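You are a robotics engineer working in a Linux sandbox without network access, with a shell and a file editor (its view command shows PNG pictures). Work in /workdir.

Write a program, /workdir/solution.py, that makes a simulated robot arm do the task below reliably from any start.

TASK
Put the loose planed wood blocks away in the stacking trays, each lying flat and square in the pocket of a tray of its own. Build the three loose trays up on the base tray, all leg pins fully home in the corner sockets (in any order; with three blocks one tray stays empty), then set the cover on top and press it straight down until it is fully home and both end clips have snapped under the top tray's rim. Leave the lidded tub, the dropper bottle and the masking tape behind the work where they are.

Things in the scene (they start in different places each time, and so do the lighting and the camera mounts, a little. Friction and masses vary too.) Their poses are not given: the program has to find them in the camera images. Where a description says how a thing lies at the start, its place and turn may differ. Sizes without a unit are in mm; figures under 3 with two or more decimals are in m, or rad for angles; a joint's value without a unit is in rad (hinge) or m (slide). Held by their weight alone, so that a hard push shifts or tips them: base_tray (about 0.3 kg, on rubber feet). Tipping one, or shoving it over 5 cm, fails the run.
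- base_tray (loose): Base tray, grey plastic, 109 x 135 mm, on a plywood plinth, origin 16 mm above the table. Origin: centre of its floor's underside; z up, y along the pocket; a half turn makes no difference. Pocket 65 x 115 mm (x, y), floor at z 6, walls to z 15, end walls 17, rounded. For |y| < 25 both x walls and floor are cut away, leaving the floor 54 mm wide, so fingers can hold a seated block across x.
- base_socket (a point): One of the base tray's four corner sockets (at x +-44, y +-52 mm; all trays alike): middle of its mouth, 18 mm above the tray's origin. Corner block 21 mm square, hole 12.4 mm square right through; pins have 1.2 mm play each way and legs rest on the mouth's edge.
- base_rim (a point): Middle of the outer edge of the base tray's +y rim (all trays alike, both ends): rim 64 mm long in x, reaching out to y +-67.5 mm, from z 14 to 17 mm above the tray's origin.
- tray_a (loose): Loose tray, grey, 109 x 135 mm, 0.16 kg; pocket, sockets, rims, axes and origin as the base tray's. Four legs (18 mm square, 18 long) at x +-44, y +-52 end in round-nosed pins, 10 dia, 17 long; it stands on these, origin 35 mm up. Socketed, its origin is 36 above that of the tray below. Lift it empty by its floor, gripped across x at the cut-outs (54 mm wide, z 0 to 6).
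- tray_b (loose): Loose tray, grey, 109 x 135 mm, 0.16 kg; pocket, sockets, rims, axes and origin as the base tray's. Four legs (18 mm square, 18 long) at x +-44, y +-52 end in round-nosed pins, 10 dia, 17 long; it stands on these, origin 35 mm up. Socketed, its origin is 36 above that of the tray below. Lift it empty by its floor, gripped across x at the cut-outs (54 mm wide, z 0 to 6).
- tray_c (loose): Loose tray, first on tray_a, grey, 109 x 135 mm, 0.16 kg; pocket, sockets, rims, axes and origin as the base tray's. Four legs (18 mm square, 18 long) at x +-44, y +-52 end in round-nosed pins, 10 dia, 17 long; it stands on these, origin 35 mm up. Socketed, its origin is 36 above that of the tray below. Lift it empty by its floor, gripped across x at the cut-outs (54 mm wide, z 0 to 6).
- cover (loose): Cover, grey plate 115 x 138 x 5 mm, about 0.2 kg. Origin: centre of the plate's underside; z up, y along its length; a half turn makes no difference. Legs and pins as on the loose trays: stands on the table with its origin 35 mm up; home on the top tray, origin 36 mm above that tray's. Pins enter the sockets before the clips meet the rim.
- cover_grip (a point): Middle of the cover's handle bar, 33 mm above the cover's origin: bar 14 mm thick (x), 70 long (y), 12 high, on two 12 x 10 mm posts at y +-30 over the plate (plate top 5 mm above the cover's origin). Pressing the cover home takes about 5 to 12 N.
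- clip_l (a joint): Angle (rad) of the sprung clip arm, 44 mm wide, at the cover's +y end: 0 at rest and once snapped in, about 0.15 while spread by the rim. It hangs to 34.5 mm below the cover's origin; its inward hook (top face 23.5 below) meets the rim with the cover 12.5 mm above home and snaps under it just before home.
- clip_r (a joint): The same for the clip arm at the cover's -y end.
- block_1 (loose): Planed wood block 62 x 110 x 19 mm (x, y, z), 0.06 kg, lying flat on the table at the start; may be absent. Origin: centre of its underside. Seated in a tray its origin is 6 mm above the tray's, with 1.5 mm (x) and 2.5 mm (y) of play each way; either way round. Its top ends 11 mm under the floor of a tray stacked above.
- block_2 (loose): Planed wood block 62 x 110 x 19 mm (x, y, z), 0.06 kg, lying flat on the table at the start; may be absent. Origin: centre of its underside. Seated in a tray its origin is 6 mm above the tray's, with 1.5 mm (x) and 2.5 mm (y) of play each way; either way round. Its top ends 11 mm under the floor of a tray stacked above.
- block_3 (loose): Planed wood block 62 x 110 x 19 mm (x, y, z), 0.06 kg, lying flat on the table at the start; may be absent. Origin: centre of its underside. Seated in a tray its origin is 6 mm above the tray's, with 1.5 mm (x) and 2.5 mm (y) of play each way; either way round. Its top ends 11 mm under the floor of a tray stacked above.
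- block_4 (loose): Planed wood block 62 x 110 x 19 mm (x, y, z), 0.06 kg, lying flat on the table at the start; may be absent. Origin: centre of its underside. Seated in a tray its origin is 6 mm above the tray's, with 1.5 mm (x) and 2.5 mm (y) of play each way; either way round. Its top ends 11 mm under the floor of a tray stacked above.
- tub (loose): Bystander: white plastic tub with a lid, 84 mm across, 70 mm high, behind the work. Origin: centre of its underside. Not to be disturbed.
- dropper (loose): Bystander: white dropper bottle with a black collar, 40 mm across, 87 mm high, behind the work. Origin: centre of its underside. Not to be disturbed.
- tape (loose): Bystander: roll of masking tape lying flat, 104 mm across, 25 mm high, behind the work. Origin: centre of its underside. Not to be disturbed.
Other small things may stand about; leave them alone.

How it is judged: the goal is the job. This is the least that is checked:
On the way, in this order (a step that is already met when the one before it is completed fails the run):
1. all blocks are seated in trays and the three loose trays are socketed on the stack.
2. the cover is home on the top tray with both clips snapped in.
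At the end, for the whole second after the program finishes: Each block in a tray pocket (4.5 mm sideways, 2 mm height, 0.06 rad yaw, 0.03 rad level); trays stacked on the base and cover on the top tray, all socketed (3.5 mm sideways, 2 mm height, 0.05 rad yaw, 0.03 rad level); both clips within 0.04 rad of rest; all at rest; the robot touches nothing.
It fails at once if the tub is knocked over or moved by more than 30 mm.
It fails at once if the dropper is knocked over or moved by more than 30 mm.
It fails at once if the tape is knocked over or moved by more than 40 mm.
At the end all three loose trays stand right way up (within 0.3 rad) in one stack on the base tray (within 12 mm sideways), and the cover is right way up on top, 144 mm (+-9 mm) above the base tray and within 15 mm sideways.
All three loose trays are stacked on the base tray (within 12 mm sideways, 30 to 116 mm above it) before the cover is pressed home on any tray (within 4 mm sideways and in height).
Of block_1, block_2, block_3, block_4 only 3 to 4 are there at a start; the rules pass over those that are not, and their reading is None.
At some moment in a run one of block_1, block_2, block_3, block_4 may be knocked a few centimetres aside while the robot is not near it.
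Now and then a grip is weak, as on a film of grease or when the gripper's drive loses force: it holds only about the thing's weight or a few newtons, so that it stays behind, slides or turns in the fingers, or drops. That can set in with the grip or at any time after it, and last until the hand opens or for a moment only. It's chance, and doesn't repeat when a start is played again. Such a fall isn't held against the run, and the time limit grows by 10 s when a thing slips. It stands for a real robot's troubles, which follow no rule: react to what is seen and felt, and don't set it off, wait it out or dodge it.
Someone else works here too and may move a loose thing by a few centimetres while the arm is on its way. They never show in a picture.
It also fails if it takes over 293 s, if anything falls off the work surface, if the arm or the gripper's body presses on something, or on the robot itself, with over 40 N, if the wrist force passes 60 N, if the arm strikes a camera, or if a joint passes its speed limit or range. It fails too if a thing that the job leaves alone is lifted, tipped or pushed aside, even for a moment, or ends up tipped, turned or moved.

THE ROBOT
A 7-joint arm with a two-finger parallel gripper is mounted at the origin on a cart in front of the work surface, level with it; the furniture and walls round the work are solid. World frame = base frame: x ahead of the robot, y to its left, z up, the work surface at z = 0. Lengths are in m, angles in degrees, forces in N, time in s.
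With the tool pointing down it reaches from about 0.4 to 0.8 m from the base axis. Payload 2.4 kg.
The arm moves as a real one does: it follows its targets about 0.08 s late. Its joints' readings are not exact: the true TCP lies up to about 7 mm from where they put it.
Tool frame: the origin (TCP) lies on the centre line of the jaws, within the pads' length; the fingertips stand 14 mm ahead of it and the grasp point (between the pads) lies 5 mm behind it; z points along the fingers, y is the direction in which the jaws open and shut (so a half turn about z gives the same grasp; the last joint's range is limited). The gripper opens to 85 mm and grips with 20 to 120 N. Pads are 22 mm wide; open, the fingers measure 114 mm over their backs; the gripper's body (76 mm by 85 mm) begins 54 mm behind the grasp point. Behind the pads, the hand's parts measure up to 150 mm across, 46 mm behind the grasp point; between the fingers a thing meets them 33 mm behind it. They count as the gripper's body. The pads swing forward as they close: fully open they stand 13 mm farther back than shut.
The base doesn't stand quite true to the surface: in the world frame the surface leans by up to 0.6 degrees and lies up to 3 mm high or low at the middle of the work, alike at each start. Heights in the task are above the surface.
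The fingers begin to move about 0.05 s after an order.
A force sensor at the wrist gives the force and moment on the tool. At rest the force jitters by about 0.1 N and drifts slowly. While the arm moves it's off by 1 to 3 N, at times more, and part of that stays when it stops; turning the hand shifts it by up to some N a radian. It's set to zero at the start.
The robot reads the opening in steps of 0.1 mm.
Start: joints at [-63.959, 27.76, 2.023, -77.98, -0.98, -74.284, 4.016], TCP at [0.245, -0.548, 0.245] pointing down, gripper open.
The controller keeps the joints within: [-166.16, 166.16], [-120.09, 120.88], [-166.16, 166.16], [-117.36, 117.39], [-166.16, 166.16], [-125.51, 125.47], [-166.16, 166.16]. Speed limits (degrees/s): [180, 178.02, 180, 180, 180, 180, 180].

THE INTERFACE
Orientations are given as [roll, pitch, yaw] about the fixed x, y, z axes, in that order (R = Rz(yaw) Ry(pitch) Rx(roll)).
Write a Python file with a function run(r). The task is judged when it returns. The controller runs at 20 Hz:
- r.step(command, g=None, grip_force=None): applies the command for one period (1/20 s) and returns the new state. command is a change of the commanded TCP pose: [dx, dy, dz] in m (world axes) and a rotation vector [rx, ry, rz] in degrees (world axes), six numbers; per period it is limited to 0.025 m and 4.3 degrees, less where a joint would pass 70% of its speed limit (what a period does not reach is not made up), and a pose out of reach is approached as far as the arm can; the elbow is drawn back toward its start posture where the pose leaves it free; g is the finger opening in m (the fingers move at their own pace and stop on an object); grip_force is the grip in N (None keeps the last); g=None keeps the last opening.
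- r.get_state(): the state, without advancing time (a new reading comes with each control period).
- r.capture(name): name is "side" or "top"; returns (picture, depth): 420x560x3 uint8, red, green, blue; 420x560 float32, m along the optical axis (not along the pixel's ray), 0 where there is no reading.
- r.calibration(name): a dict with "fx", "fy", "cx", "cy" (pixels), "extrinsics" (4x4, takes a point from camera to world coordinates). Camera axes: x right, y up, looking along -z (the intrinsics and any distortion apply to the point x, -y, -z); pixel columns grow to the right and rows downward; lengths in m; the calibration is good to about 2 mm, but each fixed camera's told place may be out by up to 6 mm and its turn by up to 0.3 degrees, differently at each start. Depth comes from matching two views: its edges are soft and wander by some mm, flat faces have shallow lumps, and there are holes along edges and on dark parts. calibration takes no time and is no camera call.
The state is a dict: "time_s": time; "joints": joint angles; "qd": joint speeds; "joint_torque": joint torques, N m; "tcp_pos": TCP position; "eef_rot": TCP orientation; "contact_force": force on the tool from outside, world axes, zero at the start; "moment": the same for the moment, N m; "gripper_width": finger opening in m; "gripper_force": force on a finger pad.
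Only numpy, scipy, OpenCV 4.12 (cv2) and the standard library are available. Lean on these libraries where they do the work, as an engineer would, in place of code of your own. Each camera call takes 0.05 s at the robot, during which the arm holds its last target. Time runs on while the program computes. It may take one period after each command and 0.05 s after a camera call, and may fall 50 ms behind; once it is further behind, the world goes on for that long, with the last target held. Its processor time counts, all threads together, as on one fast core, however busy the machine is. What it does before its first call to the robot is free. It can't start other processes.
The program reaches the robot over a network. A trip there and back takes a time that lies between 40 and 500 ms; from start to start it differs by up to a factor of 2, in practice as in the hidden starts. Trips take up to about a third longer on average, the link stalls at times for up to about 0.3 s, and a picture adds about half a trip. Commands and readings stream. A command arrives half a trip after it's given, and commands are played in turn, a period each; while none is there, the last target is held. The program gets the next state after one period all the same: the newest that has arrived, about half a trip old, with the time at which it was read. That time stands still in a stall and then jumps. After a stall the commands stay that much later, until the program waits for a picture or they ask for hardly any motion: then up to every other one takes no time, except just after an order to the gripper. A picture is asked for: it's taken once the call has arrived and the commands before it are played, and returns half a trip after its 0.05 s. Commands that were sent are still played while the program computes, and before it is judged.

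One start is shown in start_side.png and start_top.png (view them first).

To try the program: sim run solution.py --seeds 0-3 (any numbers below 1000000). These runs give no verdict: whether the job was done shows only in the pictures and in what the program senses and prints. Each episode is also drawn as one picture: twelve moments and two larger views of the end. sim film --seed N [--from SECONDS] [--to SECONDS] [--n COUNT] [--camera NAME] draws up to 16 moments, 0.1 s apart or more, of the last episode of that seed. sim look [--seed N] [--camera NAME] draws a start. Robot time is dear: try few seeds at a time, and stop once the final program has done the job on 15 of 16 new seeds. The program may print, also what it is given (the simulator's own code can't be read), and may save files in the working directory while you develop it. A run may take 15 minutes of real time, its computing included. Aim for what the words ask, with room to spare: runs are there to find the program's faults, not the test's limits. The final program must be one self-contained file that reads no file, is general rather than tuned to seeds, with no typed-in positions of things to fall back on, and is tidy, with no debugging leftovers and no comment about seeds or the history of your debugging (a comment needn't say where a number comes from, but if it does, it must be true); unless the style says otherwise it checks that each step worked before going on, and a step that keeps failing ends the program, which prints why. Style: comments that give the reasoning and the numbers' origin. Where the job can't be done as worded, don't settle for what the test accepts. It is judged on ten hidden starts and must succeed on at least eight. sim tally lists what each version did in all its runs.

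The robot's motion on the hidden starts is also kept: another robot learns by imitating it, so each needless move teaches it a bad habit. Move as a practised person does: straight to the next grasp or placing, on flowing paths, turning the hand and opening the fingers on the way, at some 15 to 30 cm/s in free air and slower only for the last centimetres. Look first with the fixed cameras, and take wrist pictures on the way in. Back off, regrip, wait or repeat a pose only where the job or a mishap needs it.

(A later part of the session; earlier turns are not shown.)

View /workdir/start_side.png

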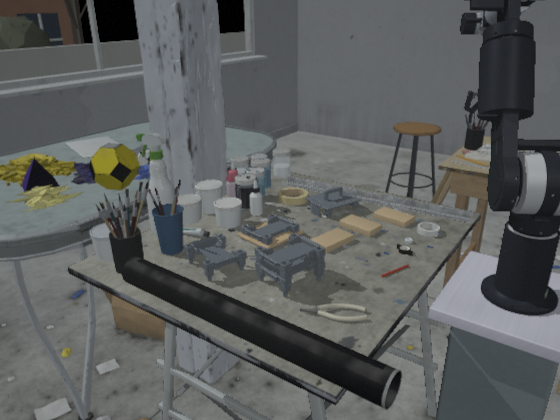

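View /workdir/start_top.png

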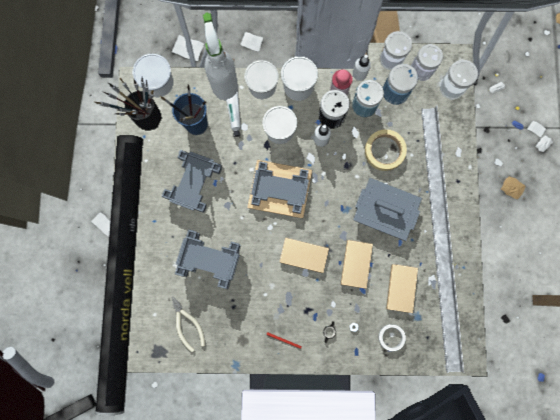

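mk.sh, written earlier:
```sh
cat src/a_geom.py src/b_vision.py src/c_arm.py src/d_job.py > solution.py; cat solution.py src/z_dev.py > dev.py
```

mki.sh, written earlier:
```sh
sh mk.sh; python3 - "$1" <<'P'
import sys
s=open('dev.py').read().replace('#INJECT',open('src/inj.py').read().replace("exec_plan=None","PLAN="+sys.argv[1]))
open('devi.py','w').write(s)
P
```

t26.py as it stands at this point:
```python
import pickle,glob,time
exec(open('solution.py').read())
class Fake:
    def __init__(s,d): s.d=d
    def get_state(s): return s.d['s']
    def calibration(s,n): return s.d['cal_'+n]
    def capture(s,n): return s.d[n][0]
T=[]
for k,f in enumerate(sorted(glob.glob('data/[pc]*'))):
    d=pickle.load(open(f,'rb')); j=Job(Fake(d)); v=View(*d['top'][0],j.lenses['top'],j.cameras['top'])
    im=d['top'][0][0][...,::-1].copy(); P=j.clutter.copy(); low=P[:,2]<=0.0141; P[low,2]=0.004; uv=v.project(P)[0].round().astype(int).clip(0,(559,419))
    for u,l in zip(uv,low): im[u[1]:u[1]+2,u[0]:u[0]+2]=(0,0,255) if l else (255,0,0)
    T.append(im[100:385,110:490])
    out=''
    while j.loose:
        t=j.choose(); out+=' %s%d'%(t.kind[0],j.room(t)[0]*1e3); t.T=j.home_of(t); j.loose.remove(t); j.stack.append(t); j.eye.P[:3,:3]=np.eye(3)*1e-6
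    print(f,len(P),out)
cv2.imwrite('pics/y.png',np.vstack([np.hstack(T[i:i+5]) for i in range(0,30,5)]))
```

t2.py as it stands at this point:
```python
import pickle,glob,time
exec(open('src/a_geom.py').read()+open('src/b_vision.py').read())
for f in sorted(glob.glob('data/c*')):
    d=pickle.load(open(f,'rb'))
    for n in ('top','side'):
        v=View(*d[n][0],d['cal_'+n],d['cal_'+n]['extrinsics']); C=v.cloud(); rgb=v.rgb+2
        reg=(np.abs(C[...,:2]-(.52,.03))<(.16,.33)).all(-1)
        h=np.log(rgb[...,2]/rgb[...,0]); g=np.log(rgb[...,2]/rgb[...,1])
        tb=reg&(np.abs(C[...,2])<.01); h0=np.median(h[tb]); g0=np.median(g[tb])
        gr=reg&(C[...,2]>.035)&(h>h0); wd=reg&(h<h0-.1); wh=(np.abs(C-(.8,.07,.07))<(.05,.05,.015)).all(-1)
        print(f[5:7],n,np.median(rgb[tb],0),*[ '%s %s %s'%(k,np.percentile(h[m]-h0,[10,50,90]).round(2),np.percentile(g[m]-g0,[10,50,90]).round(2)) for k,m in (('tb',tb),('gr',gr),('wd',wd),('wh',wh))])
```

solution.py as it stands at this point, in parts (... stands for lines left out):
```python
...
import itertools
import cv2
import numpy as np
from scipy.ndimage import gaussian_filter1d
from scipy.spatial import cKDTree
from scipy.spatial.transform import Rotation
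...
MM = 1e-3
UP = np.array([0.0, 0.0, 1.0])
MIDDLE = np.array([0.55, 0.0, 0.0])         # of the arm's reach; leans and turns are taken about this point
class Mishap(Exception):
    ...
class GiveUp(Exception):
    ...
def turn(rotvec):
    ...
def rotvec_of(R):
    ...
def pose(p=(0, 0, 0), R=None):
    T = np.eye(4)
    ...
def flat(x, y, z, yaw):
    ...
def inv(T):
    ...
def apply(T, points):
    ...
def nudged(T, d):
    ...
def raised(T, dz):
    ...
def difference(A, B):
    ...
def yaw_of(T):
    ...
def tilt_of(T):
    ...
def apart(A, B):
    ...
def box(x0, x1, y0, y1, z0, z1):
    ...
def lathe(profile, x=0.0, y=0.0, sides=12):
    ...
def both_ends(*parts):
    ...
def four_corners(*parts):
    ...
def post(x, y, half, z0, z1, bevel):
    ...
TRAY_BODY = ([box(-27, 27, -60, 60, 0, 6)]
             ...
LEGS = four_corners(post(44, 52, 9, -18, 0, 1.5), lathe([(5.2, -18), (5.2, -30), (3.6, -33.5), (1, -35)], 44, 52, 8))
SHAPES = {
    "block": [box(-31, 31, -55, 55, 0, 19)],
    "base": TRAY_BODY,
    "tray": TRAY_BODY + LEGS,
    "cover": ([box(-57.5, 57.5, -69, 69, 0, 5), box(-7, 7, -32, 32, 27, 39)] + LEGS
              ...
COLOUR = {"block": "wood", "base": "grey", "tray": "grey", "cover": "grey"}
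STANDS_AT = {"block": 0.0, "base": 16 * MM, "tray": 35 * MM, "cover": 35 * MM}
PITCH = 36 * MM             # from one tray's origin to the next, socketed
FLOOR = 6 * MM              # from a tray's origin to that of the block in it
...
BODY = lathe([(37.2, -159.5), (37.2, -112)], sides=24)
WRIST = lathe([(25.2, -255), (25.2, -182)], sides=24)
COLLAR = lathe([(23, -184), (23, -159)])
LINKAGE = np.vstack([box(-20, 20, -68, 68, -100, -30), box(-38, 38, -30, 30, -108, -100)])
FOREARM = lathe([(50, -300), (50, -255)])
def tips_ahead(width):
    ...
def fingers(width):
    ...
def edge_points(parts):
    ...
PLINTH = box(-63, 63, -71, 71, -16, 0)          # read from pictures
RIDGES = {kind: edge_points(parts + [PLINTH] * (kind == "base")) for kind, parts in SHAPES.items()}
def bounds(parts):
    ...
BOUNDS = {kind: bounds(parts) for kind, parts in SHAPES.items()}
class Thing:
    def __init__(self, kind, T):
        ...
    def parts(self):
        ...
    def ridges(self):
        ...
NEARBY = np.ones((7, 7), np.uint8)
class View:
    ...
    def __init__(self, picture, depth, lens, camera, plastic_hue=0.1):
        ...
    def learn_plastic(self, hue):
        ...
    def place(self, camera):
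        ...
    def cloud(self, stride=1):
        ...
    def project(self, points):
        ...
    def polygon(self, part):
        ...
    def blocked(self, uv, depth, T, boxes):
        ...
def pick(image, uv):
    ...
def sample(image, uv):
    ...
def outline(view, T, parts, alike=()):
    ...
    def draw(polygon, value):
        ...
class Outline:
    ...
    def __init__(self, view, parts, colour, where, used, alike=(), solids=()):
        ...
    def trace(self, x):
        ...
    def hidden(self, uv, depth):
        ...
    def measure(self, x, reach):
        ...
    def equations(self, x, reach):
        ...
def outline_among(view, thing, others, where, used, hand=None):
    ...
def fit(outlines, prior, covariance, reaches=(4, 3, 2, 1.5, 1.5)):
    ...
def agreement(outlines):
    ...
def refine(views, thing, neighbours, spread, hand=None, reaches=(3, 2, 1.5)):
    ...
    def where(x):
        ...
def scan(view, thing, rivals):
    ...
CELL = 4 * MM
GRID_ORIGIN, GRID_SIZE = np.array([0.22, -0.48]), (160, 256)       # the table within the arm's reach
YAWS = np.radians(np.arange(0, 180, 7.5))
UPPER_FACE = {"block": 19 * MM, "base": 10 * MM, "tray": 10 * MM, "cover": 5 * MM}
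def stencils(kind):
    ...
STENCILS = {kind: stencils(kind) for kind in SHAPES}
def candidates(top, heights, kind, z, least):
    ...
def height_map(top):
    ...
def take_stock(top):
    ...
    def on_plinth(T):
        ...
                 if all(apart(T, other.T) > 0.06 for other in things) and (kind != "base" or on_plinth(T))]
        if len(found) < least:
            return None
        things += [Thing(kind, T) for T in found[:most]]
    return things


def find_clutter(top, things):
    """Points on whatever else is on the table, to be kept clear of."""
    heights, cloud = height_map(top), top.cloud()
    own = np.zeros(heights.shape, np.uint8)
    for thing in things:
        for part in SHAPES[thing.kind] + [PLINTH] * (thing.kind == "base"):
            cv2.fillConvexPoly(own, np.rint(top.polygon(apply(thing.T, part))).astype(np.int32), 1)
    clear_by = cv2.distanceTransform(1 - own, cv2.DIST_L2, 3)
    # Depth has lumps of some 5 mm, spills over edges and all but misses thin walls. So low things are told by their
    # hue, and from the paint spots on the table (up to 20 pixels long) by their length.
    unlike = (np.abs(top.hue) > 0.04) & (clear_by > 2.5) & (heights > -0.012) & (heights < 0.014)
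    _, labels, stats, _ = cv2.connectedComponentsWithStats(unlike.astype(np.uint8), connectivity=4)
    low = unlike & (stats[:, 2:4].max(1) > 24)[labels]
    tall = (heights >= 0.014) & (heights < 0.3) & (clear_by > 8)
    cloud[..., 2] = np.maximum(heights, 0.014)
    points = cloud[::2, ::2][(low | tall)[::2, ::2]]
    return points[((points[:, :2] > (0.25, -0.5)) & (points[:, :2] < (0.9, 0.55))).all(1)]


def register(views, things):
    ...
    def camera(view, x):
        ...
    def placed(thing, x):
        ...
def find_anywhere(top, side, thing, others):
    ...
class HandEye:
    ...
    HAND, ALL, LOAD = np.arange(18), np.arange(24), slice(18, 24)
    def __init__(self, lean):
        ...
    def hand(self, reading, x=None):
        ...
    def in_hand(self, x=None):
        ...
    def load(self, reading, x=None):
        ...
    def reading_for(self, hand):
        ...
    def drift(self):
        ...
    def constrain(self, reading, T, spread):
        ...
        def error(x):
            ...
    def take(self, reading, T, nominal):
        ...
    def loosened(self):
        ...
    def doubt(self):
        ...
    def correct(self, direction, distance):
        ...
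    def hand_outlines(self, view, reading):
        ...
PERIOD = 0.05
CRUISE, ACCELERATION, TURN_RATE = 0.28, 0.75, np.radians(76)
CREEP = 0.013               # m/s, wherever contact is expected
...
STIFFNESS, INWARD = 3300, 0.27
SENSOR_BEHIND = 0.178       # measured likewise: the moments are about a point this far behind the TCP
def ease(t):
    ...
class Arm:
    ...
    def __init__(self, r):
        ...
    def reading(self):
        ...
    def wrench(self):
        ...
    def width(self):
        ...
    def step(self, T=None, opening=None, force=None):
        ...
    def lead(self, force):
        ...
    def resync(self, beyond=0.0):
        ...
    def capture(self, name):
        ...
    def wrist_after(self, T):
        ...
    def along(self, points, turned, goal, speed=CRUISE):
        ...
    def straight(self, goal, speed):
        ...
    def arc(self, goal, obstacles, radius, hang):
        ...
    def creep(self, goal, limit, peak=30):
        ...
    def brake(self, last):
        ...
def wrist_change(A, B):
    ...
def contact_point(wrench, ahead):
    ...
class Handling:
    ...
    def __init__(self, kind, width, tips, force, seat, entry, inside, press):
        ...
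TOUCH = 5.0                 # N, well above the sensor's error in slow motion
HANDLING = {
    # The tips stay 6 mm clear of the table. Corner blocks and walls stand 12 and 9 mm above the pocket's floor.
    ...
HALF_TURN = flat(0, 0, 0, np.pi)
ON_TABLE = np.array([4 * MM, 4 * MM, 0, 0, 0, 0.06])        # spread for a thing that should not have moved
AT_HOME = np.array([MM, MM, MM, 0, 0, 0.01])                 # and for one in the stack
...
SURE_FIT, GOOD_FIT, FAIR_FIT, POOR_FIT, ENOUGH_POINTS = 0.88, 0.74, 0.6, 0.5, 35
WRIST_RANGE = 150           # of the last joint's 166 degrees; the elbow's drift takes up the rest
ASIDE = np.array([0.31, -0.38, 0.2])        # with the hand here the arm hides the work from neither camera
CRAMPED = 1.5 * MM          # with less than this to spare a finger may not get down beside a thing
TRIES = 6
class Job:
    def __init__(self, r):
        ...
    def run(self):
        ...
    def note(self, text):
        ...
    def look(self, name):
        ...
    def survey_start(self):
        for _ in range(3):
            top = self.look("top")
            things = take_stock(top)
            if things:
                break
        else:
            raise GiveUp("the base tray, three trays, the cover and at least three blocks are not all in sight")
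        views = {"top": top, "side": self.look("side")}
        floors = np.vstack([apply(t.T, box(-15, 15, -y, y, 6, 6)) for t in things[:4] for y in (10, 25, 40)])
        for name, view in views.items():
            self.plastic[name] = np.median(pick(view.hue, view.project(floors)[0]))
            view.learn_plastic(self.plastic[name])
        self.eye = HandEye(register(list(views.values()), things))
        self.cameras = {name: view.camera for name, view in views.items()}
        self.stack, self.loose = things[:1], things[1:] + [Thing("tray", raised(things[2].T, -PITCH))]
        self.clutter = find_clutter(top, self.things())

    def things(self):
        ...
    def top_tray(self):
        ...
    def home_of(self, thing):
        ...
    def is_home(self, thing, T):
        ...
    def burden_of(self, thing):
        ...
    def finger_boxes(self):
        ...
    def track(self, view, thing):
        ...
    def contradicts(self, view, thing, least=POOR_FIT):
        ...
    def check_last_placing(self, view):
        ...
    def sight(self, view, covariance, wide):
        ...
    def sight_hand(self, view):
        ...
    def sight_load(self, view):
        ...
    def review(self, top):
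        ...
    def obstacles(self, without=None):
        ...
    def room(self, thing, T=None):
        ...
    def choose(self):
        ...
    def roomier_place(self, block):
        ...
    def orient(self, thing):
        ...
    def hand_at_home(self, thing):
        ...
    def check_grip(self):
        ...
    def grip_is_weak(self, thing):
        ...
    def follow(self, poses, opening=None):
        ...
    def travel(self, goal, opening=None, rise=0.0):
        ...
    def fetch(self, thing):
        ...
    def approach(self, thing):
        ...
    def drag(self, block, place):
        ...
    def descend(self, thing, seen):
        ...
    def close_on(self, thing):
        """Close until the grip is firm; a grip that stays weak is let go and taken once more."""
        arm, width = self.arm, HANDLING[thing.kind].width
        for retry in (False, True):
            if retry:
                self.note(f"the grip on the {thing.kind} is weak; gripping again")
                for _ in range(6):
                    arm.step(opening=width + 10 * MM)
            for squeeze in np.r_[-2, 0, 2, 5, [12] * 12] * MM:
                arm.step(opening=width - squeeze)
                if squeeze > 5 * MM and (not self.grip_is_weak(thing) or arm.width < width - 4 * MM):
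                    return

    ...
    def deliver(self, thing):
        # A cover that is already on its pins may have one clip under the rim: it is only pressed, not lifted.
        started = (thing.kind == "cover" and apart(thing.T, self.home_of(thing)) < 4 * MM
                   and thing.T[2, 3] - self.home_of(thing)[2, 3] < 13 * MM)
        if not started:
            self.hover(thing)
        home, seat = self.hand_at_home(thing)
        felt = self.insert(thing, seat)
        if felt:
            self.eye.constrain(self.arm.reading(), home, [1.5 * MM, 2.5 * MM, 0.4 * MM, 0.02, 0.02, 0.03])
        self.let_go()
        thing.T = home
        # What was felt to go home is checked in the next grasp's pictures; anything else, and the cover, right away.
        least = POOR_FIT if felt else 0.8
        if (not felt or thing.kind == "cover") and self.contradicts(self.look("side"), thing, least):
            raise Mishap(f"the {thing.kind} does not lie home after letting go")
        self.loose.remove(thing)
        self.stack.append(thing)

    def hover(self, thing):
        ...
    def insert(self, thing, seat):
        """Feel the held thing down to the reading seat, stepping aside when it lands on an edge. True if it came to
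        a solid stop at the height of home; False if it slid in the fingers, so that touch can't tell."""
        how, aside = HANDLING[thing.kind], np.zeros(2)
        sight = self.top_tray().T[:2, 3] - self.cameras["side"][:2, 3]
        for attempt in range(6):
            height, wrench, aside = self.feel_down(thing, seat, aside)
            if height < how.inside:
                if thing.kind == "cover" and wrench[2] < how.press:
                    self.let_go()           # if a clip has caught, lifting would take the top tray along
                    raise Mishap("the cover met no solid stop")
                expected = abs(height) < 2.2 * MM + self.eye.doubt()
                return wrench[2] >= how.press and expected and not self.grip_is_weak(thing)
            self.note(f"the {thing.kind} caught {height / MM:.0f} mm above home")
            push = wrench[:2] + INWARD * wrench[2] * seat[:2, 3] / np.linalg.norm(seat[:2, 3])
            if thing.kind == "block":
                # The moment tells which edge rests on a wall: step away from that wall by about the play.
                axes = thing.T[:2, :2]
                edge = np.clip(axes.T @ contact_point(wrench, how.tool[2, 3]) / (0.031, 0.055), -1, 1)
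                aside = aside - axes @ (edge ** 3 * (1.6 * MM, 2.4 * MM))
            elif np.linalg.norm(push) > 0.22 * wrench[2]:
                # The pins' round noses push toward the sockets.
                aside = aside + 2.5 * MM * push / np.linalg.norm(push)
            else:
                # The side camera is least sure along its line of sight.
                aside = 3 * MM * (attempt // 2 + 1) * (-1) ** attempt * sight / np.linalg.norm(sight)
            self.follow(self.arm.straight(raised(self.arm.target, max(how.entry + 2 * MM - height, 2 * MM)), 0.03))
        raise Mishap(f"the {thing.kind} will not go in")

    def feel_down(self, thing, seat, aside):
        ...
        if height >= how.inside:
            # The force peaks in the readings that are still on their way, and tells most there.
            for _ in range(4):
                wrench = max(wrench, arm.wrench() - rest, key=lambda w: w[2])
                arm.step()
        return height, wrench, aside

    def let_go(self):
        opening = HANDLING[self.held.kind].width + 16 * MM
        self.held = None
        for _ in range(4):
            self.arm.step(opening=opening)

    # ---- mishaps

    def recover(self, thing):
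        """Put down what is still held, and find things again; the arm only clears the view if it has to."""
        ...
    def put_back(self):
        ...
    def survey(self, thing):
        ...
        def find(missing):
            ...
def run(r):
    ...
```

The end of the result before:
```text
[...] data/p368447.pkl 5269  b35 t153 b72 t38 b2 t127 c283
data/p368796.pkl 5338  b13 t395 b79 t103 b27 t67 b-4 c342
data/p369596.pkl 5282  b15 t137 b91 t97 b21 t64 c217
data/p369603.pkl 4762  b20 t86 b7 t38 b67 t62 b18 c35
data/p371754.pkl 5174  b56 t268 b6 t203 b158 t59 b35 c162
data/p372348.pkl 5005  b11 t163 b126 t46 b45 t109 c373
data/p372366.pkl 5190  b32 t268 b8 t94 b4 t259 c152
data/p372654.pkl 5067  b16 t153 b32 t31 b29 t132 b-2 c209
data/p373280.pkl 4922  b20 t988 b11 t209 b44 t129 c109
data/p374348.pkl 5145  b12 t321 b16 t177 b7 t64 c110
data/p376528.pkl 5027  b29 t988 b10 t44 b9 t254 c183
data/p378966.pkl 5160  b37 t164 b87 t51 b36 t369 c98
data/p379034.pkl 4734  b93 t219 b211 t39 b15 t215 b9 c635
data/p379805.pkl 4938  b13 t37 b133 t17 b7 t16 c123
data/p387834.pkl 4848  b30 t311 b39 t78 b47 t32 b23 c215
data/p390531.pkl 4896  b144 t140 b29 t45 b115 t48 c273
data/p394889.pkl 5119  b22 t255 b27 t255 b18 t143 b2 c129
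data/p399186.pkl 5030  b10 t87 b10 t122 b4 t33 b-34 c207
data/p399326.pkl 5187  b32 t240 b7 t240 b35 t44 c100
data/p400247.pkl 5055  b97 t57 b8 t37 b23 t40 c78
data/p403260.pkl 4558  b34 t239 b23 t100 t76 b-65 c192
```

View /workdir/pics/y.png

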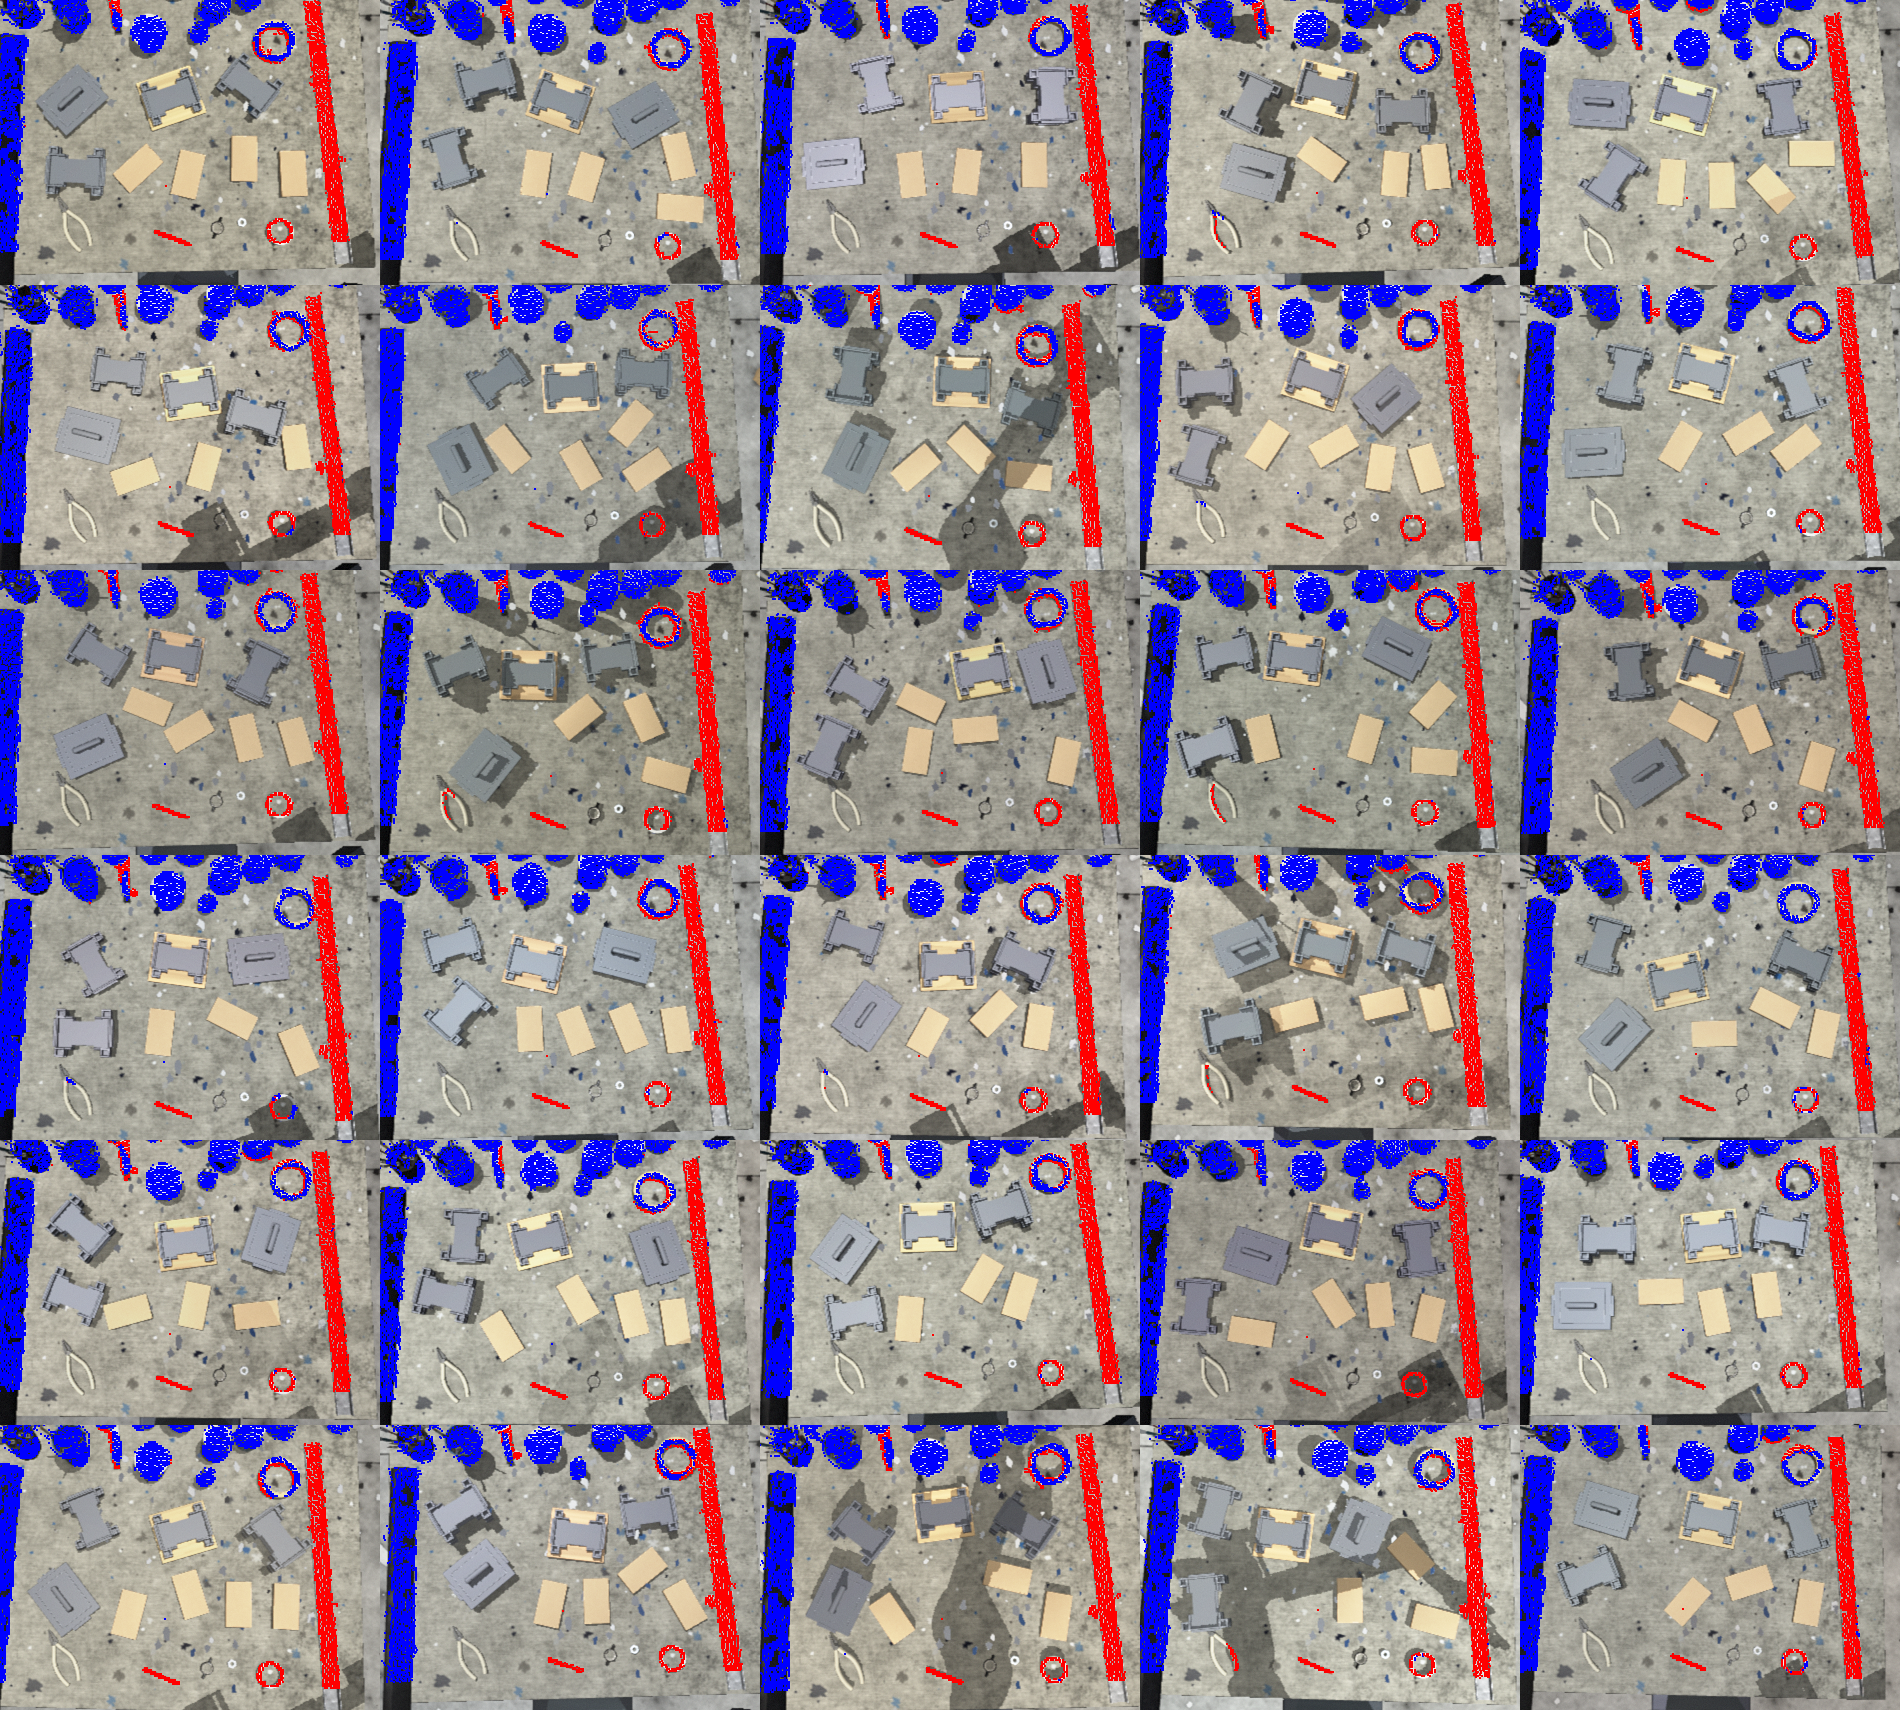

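```bash
cd /workdir && cat > t27.py <<'E'
import pickle,glob
exec(open('t26.py').read().split('T=[]')[0])
T=[];U=[]
for f in sorted(glob.glob('data/[pc]*'))[1:13:2]:
    d=pickle.load(open(f,'rb')); j=Job(Fake(d)); v=View(*d['top'][0],j.lenses['top'],j.cameras['top']); u=v.project(np.array([.42,-.325,0]))[0].astype(int)
    sl=np.s_[u[1]-30:u[1]+30,u[0]-22:u[0]+23]; z=lambda a:cv2.resize(a[sl],None,fx=7,fy=7,interpolation=cv2.INTER_NEAREST)
    h=cv2.applyColorMap(np.clip(128+v.hue*1000,0,255).astype(np.uint8),cv2.COLORMAP_JET); h[abs(v.hue)<=.04]//=3
    T.append(np.vstack([z(d['top'][0][0][...,::-1]),z(h)]))
cv2.imwrite('pics/y.png',np.hstack(T))
E
python3 t27.py
```

View /workdir/pics/y.png

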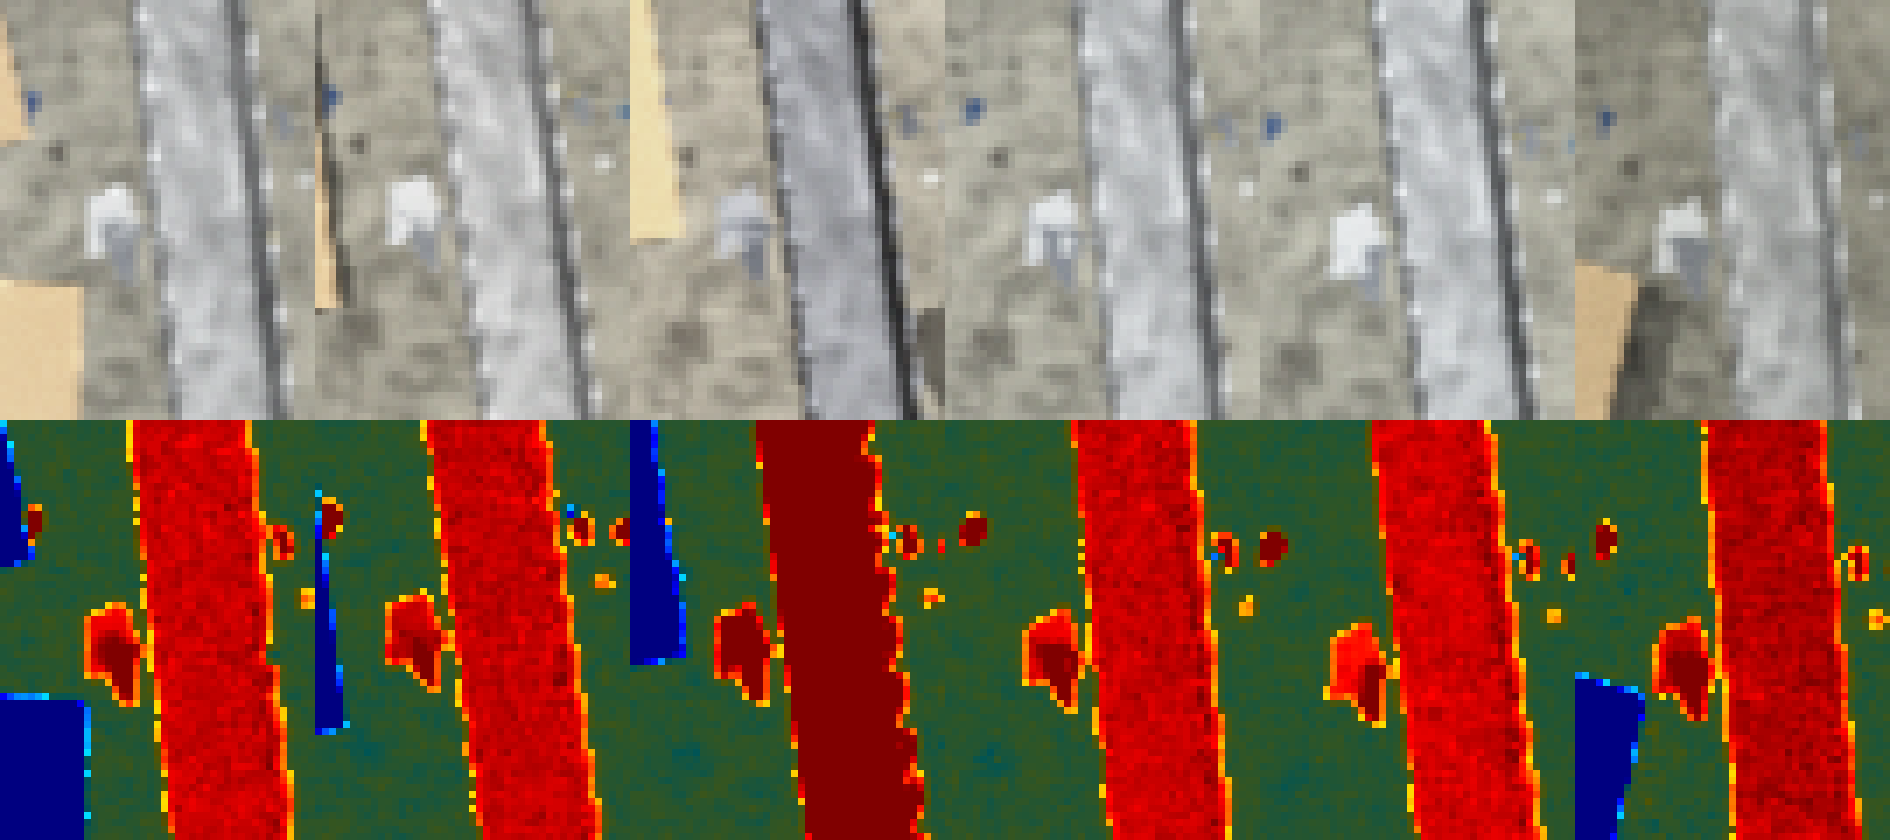

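```bash
cd /workdir && python3 - <<'E'
def sub(f,a,b):
    s=open(f).read(); assert a in s,a; open(f,'w').write(s.replace(a,b))
sub('src/b_vision.py','def find_clutter(top, things):','def find_clutter(top, things, plastic_hue):')
sub('src/b_vision.py','''    # hue, and from the paint spots on the table (up to 20 pixels long) by their length.
    unlike = (np.abs(top.hue) > 0.04) & (clear_by > 2.5) & (heights > -0.012) & (heights < 0.014)
    _, labels, stats, _ = cv2.connectedComponentsWithStats(unlike.astype(np.uint8), connectivity=4)
    low = unlike & (stats[:, 2:4].max(1) > 24)[labels]
''','''    # hue, and from the paint spots on the table (some 15 pixels long) by their length.
    unlike = (np.abs(top.hue) > 0.45 * plastic_hue) & (clear_by > 2.5) & (np.abs(heights) < 0.014)
    _, labels, stats, _ = cv2.connectedComponentsWithStats(unlike.astype(np.uint8), connectivity=4)
    low = unlike & (stats[:, 2:4].max(1) > 21)[labels]
''')
sub('src/b_vision.py',"points = cloud[::2, ::2][(low | tall)[::2, ::2]]","points = cloud[::2, ::2][((low | tall) & (top.depth > 0))[::2, ::2]]")
sub('src/d_job.py',"find_clutter(top, self.things())",'find_clutter(top, self.things(), self.plastic["top"])')
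sub('src/d_job.py','''        arm, width = self.arm, HANDLING[thing.kind].width
        for retry in (False, True):''','''        arm, width = self.arm, HANDLING[thing.kind].width
        for retry in (False, True):''')
sub('src/d_job.py','''                if squeeze > 5 * MM and (not self.grip_is_weak(thing) or arm.width < width - 4 * MM):
                    return
''','''                # The pads give a little, so a good grip reads up to 1.3 mm less than the thing's width.
                snug = not self.grip_is_weak(thing) and arm.width < width + 0.3 * MM
                if squeeze > 5 * MM and (snug or arm.width < width - 4 * MM):
                    return
            if not self.grip_is_weak(thing):
                return self.check_pinch(thing)

    def check_pinch(self, thing):
        """The grip is firm but too wide. If one finger bears on something fixed, let go and note the place."""
        moment = self.arm.wrench()[3:] @ np.cross(thing.T[:3, 0], UP)
        if thing.kind == "block" and abs(moment) > 0.5:
            place = np.sign(moment) * 33
            self.clutter = np.vstack([self.clutter, apply(thing.T, edge_points([box(place, place, -15, 15, 0, 14)]))])
            self.let_go(thing)
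            raise Mishap("something else is caught between the fingers and the block")
''')
sub('src/d_job.py','''    def let_go(self):
        opening = HANDLING[self.held.kind].width + 16 * MM
        self.held = None
        for _ in range(4):
            self.arm.step(opening=opening)''','''    def let_go(self, thing):
        self.held = None
        for _ in range(4):
            self.arm.step(opening=HANDLING[thing.kind].width + 16 * MM)''')
s=open('src/d_job.py').read().replace("self.let_go()           #","self.let_go(thing)      #").replace("self.let_go()","self.let_go(thing)"); open('src/d_job.py','w').write(s)
E
sh mk.sh; grep -n "let_go" solution.py; python3 t26.py; cat mki.sh
```

View /workdir/pics/y.png

```text
1228:            self.let_go(thing)
1243:        self.let_go(thing)
1284:                    self.let_go(thing)      # if a clip has caught, lifting would take the top tray along
1341:    def let_go(self, thing):
1353:            self.let_go(thing)
data/c0_888.pkl 4895  b11 t121 b49 t258 b29 t51 b19 c139
data/c1_889.pkl 4722  b30 t60 b120 t45 b23 t52 b129 c131
data/c2_890.pkl 4611  b49 t610 b35 t64 b78 t84 c287
data/c3_892.pkl 4490  b57 t203 b12 t171 b21 t186 c215
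data/c4_922.pkl 4745  b13 t185 b32 t160 b243 t103 b160 c92
data/c5_923.pkl 4692  b74 t276 b6 t272 b13 t62 c341
data/p358299.pkl 4735  b55 t155 b6 t138 b125 t95 b-11 c145
data/p359449.pkl 4781  b18 t156 b8 t259 b65 t125 c180
data/p361799.pkl 4911  b51 t89 b62 t53 b22 t48 b28 c77
data/p368447.pkl 5011  b35 t153 b72 t38 b2 t127 c283
data/p368796.pkl 4886  b13 t395 b79 t103 b27 t67 b10 c342
data/p369596.pkl 4896  b15 t137 b91 t97 b22 t64 c217
data/p369603.pkl 4497  b20 t86 b7 t38 b67 t62 b18 c35
data/p371754.pkl 4729  b56 t268 b6 t203 b158 t59 b35 c162
data/p372348.pkl 4606  b11 t163 b126 t46 b48 t109 c373
data/p372366.pkl 4913  b32 t268 b8 t94 b22 t259 c152
data/p372654.pkl 4694  b16 t153 b34 t31 b29 t132 b6 c209
data/p373280.pkl 4598  b20 t988 b11 t209 b44 t129 c212
data/p374348.pkl 4778  b65 t321 b16 t177 b7 t64 c110
data/p376528.pkl 4758  b29 t988 b10 t44 b9 t254 c183
data/p378966.pkl 4831  b37 t164 b87 t51 b36 t369 c98
data/p379034.pkl 3628  b93 t219 b211 t39 b15 t215 b39 c635
data/p379805.pkl 4656  b13 t37 b133 t17 b213 t16 c123
data/p387834.pkl 4447  b30 t311 b39 t78 b47 t32 b24 c215
data/p390531.pkl 4286  b144 t140 b46 t45 b120 t48 c273
data/p394889.pkl 4824  b30 t988 b27 t988 b19 t143 b2 c129
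data/p399186.pkl 4652  b20 t87 b10 t122 b47 t33 b23 c207
data/p399326.pkl 4824  b32 t275 b7 t272 b49 t44 c100
data/p400247.pkl 4769  b107 t57 b110 t37 b24 t40 c78
data/p403260.pkl 3521  b34 t239 b141 t100 b395 t76 c192
sh mk.sh; python3 - "$1" <<'P'
import sys
s=open('dev.py').read().replace('#INJECT',open('src/inj.py').read().replace("exec_plan=None","PLAN="+sys.argv[1]))
open('devi.py','w').write(s)
P
```

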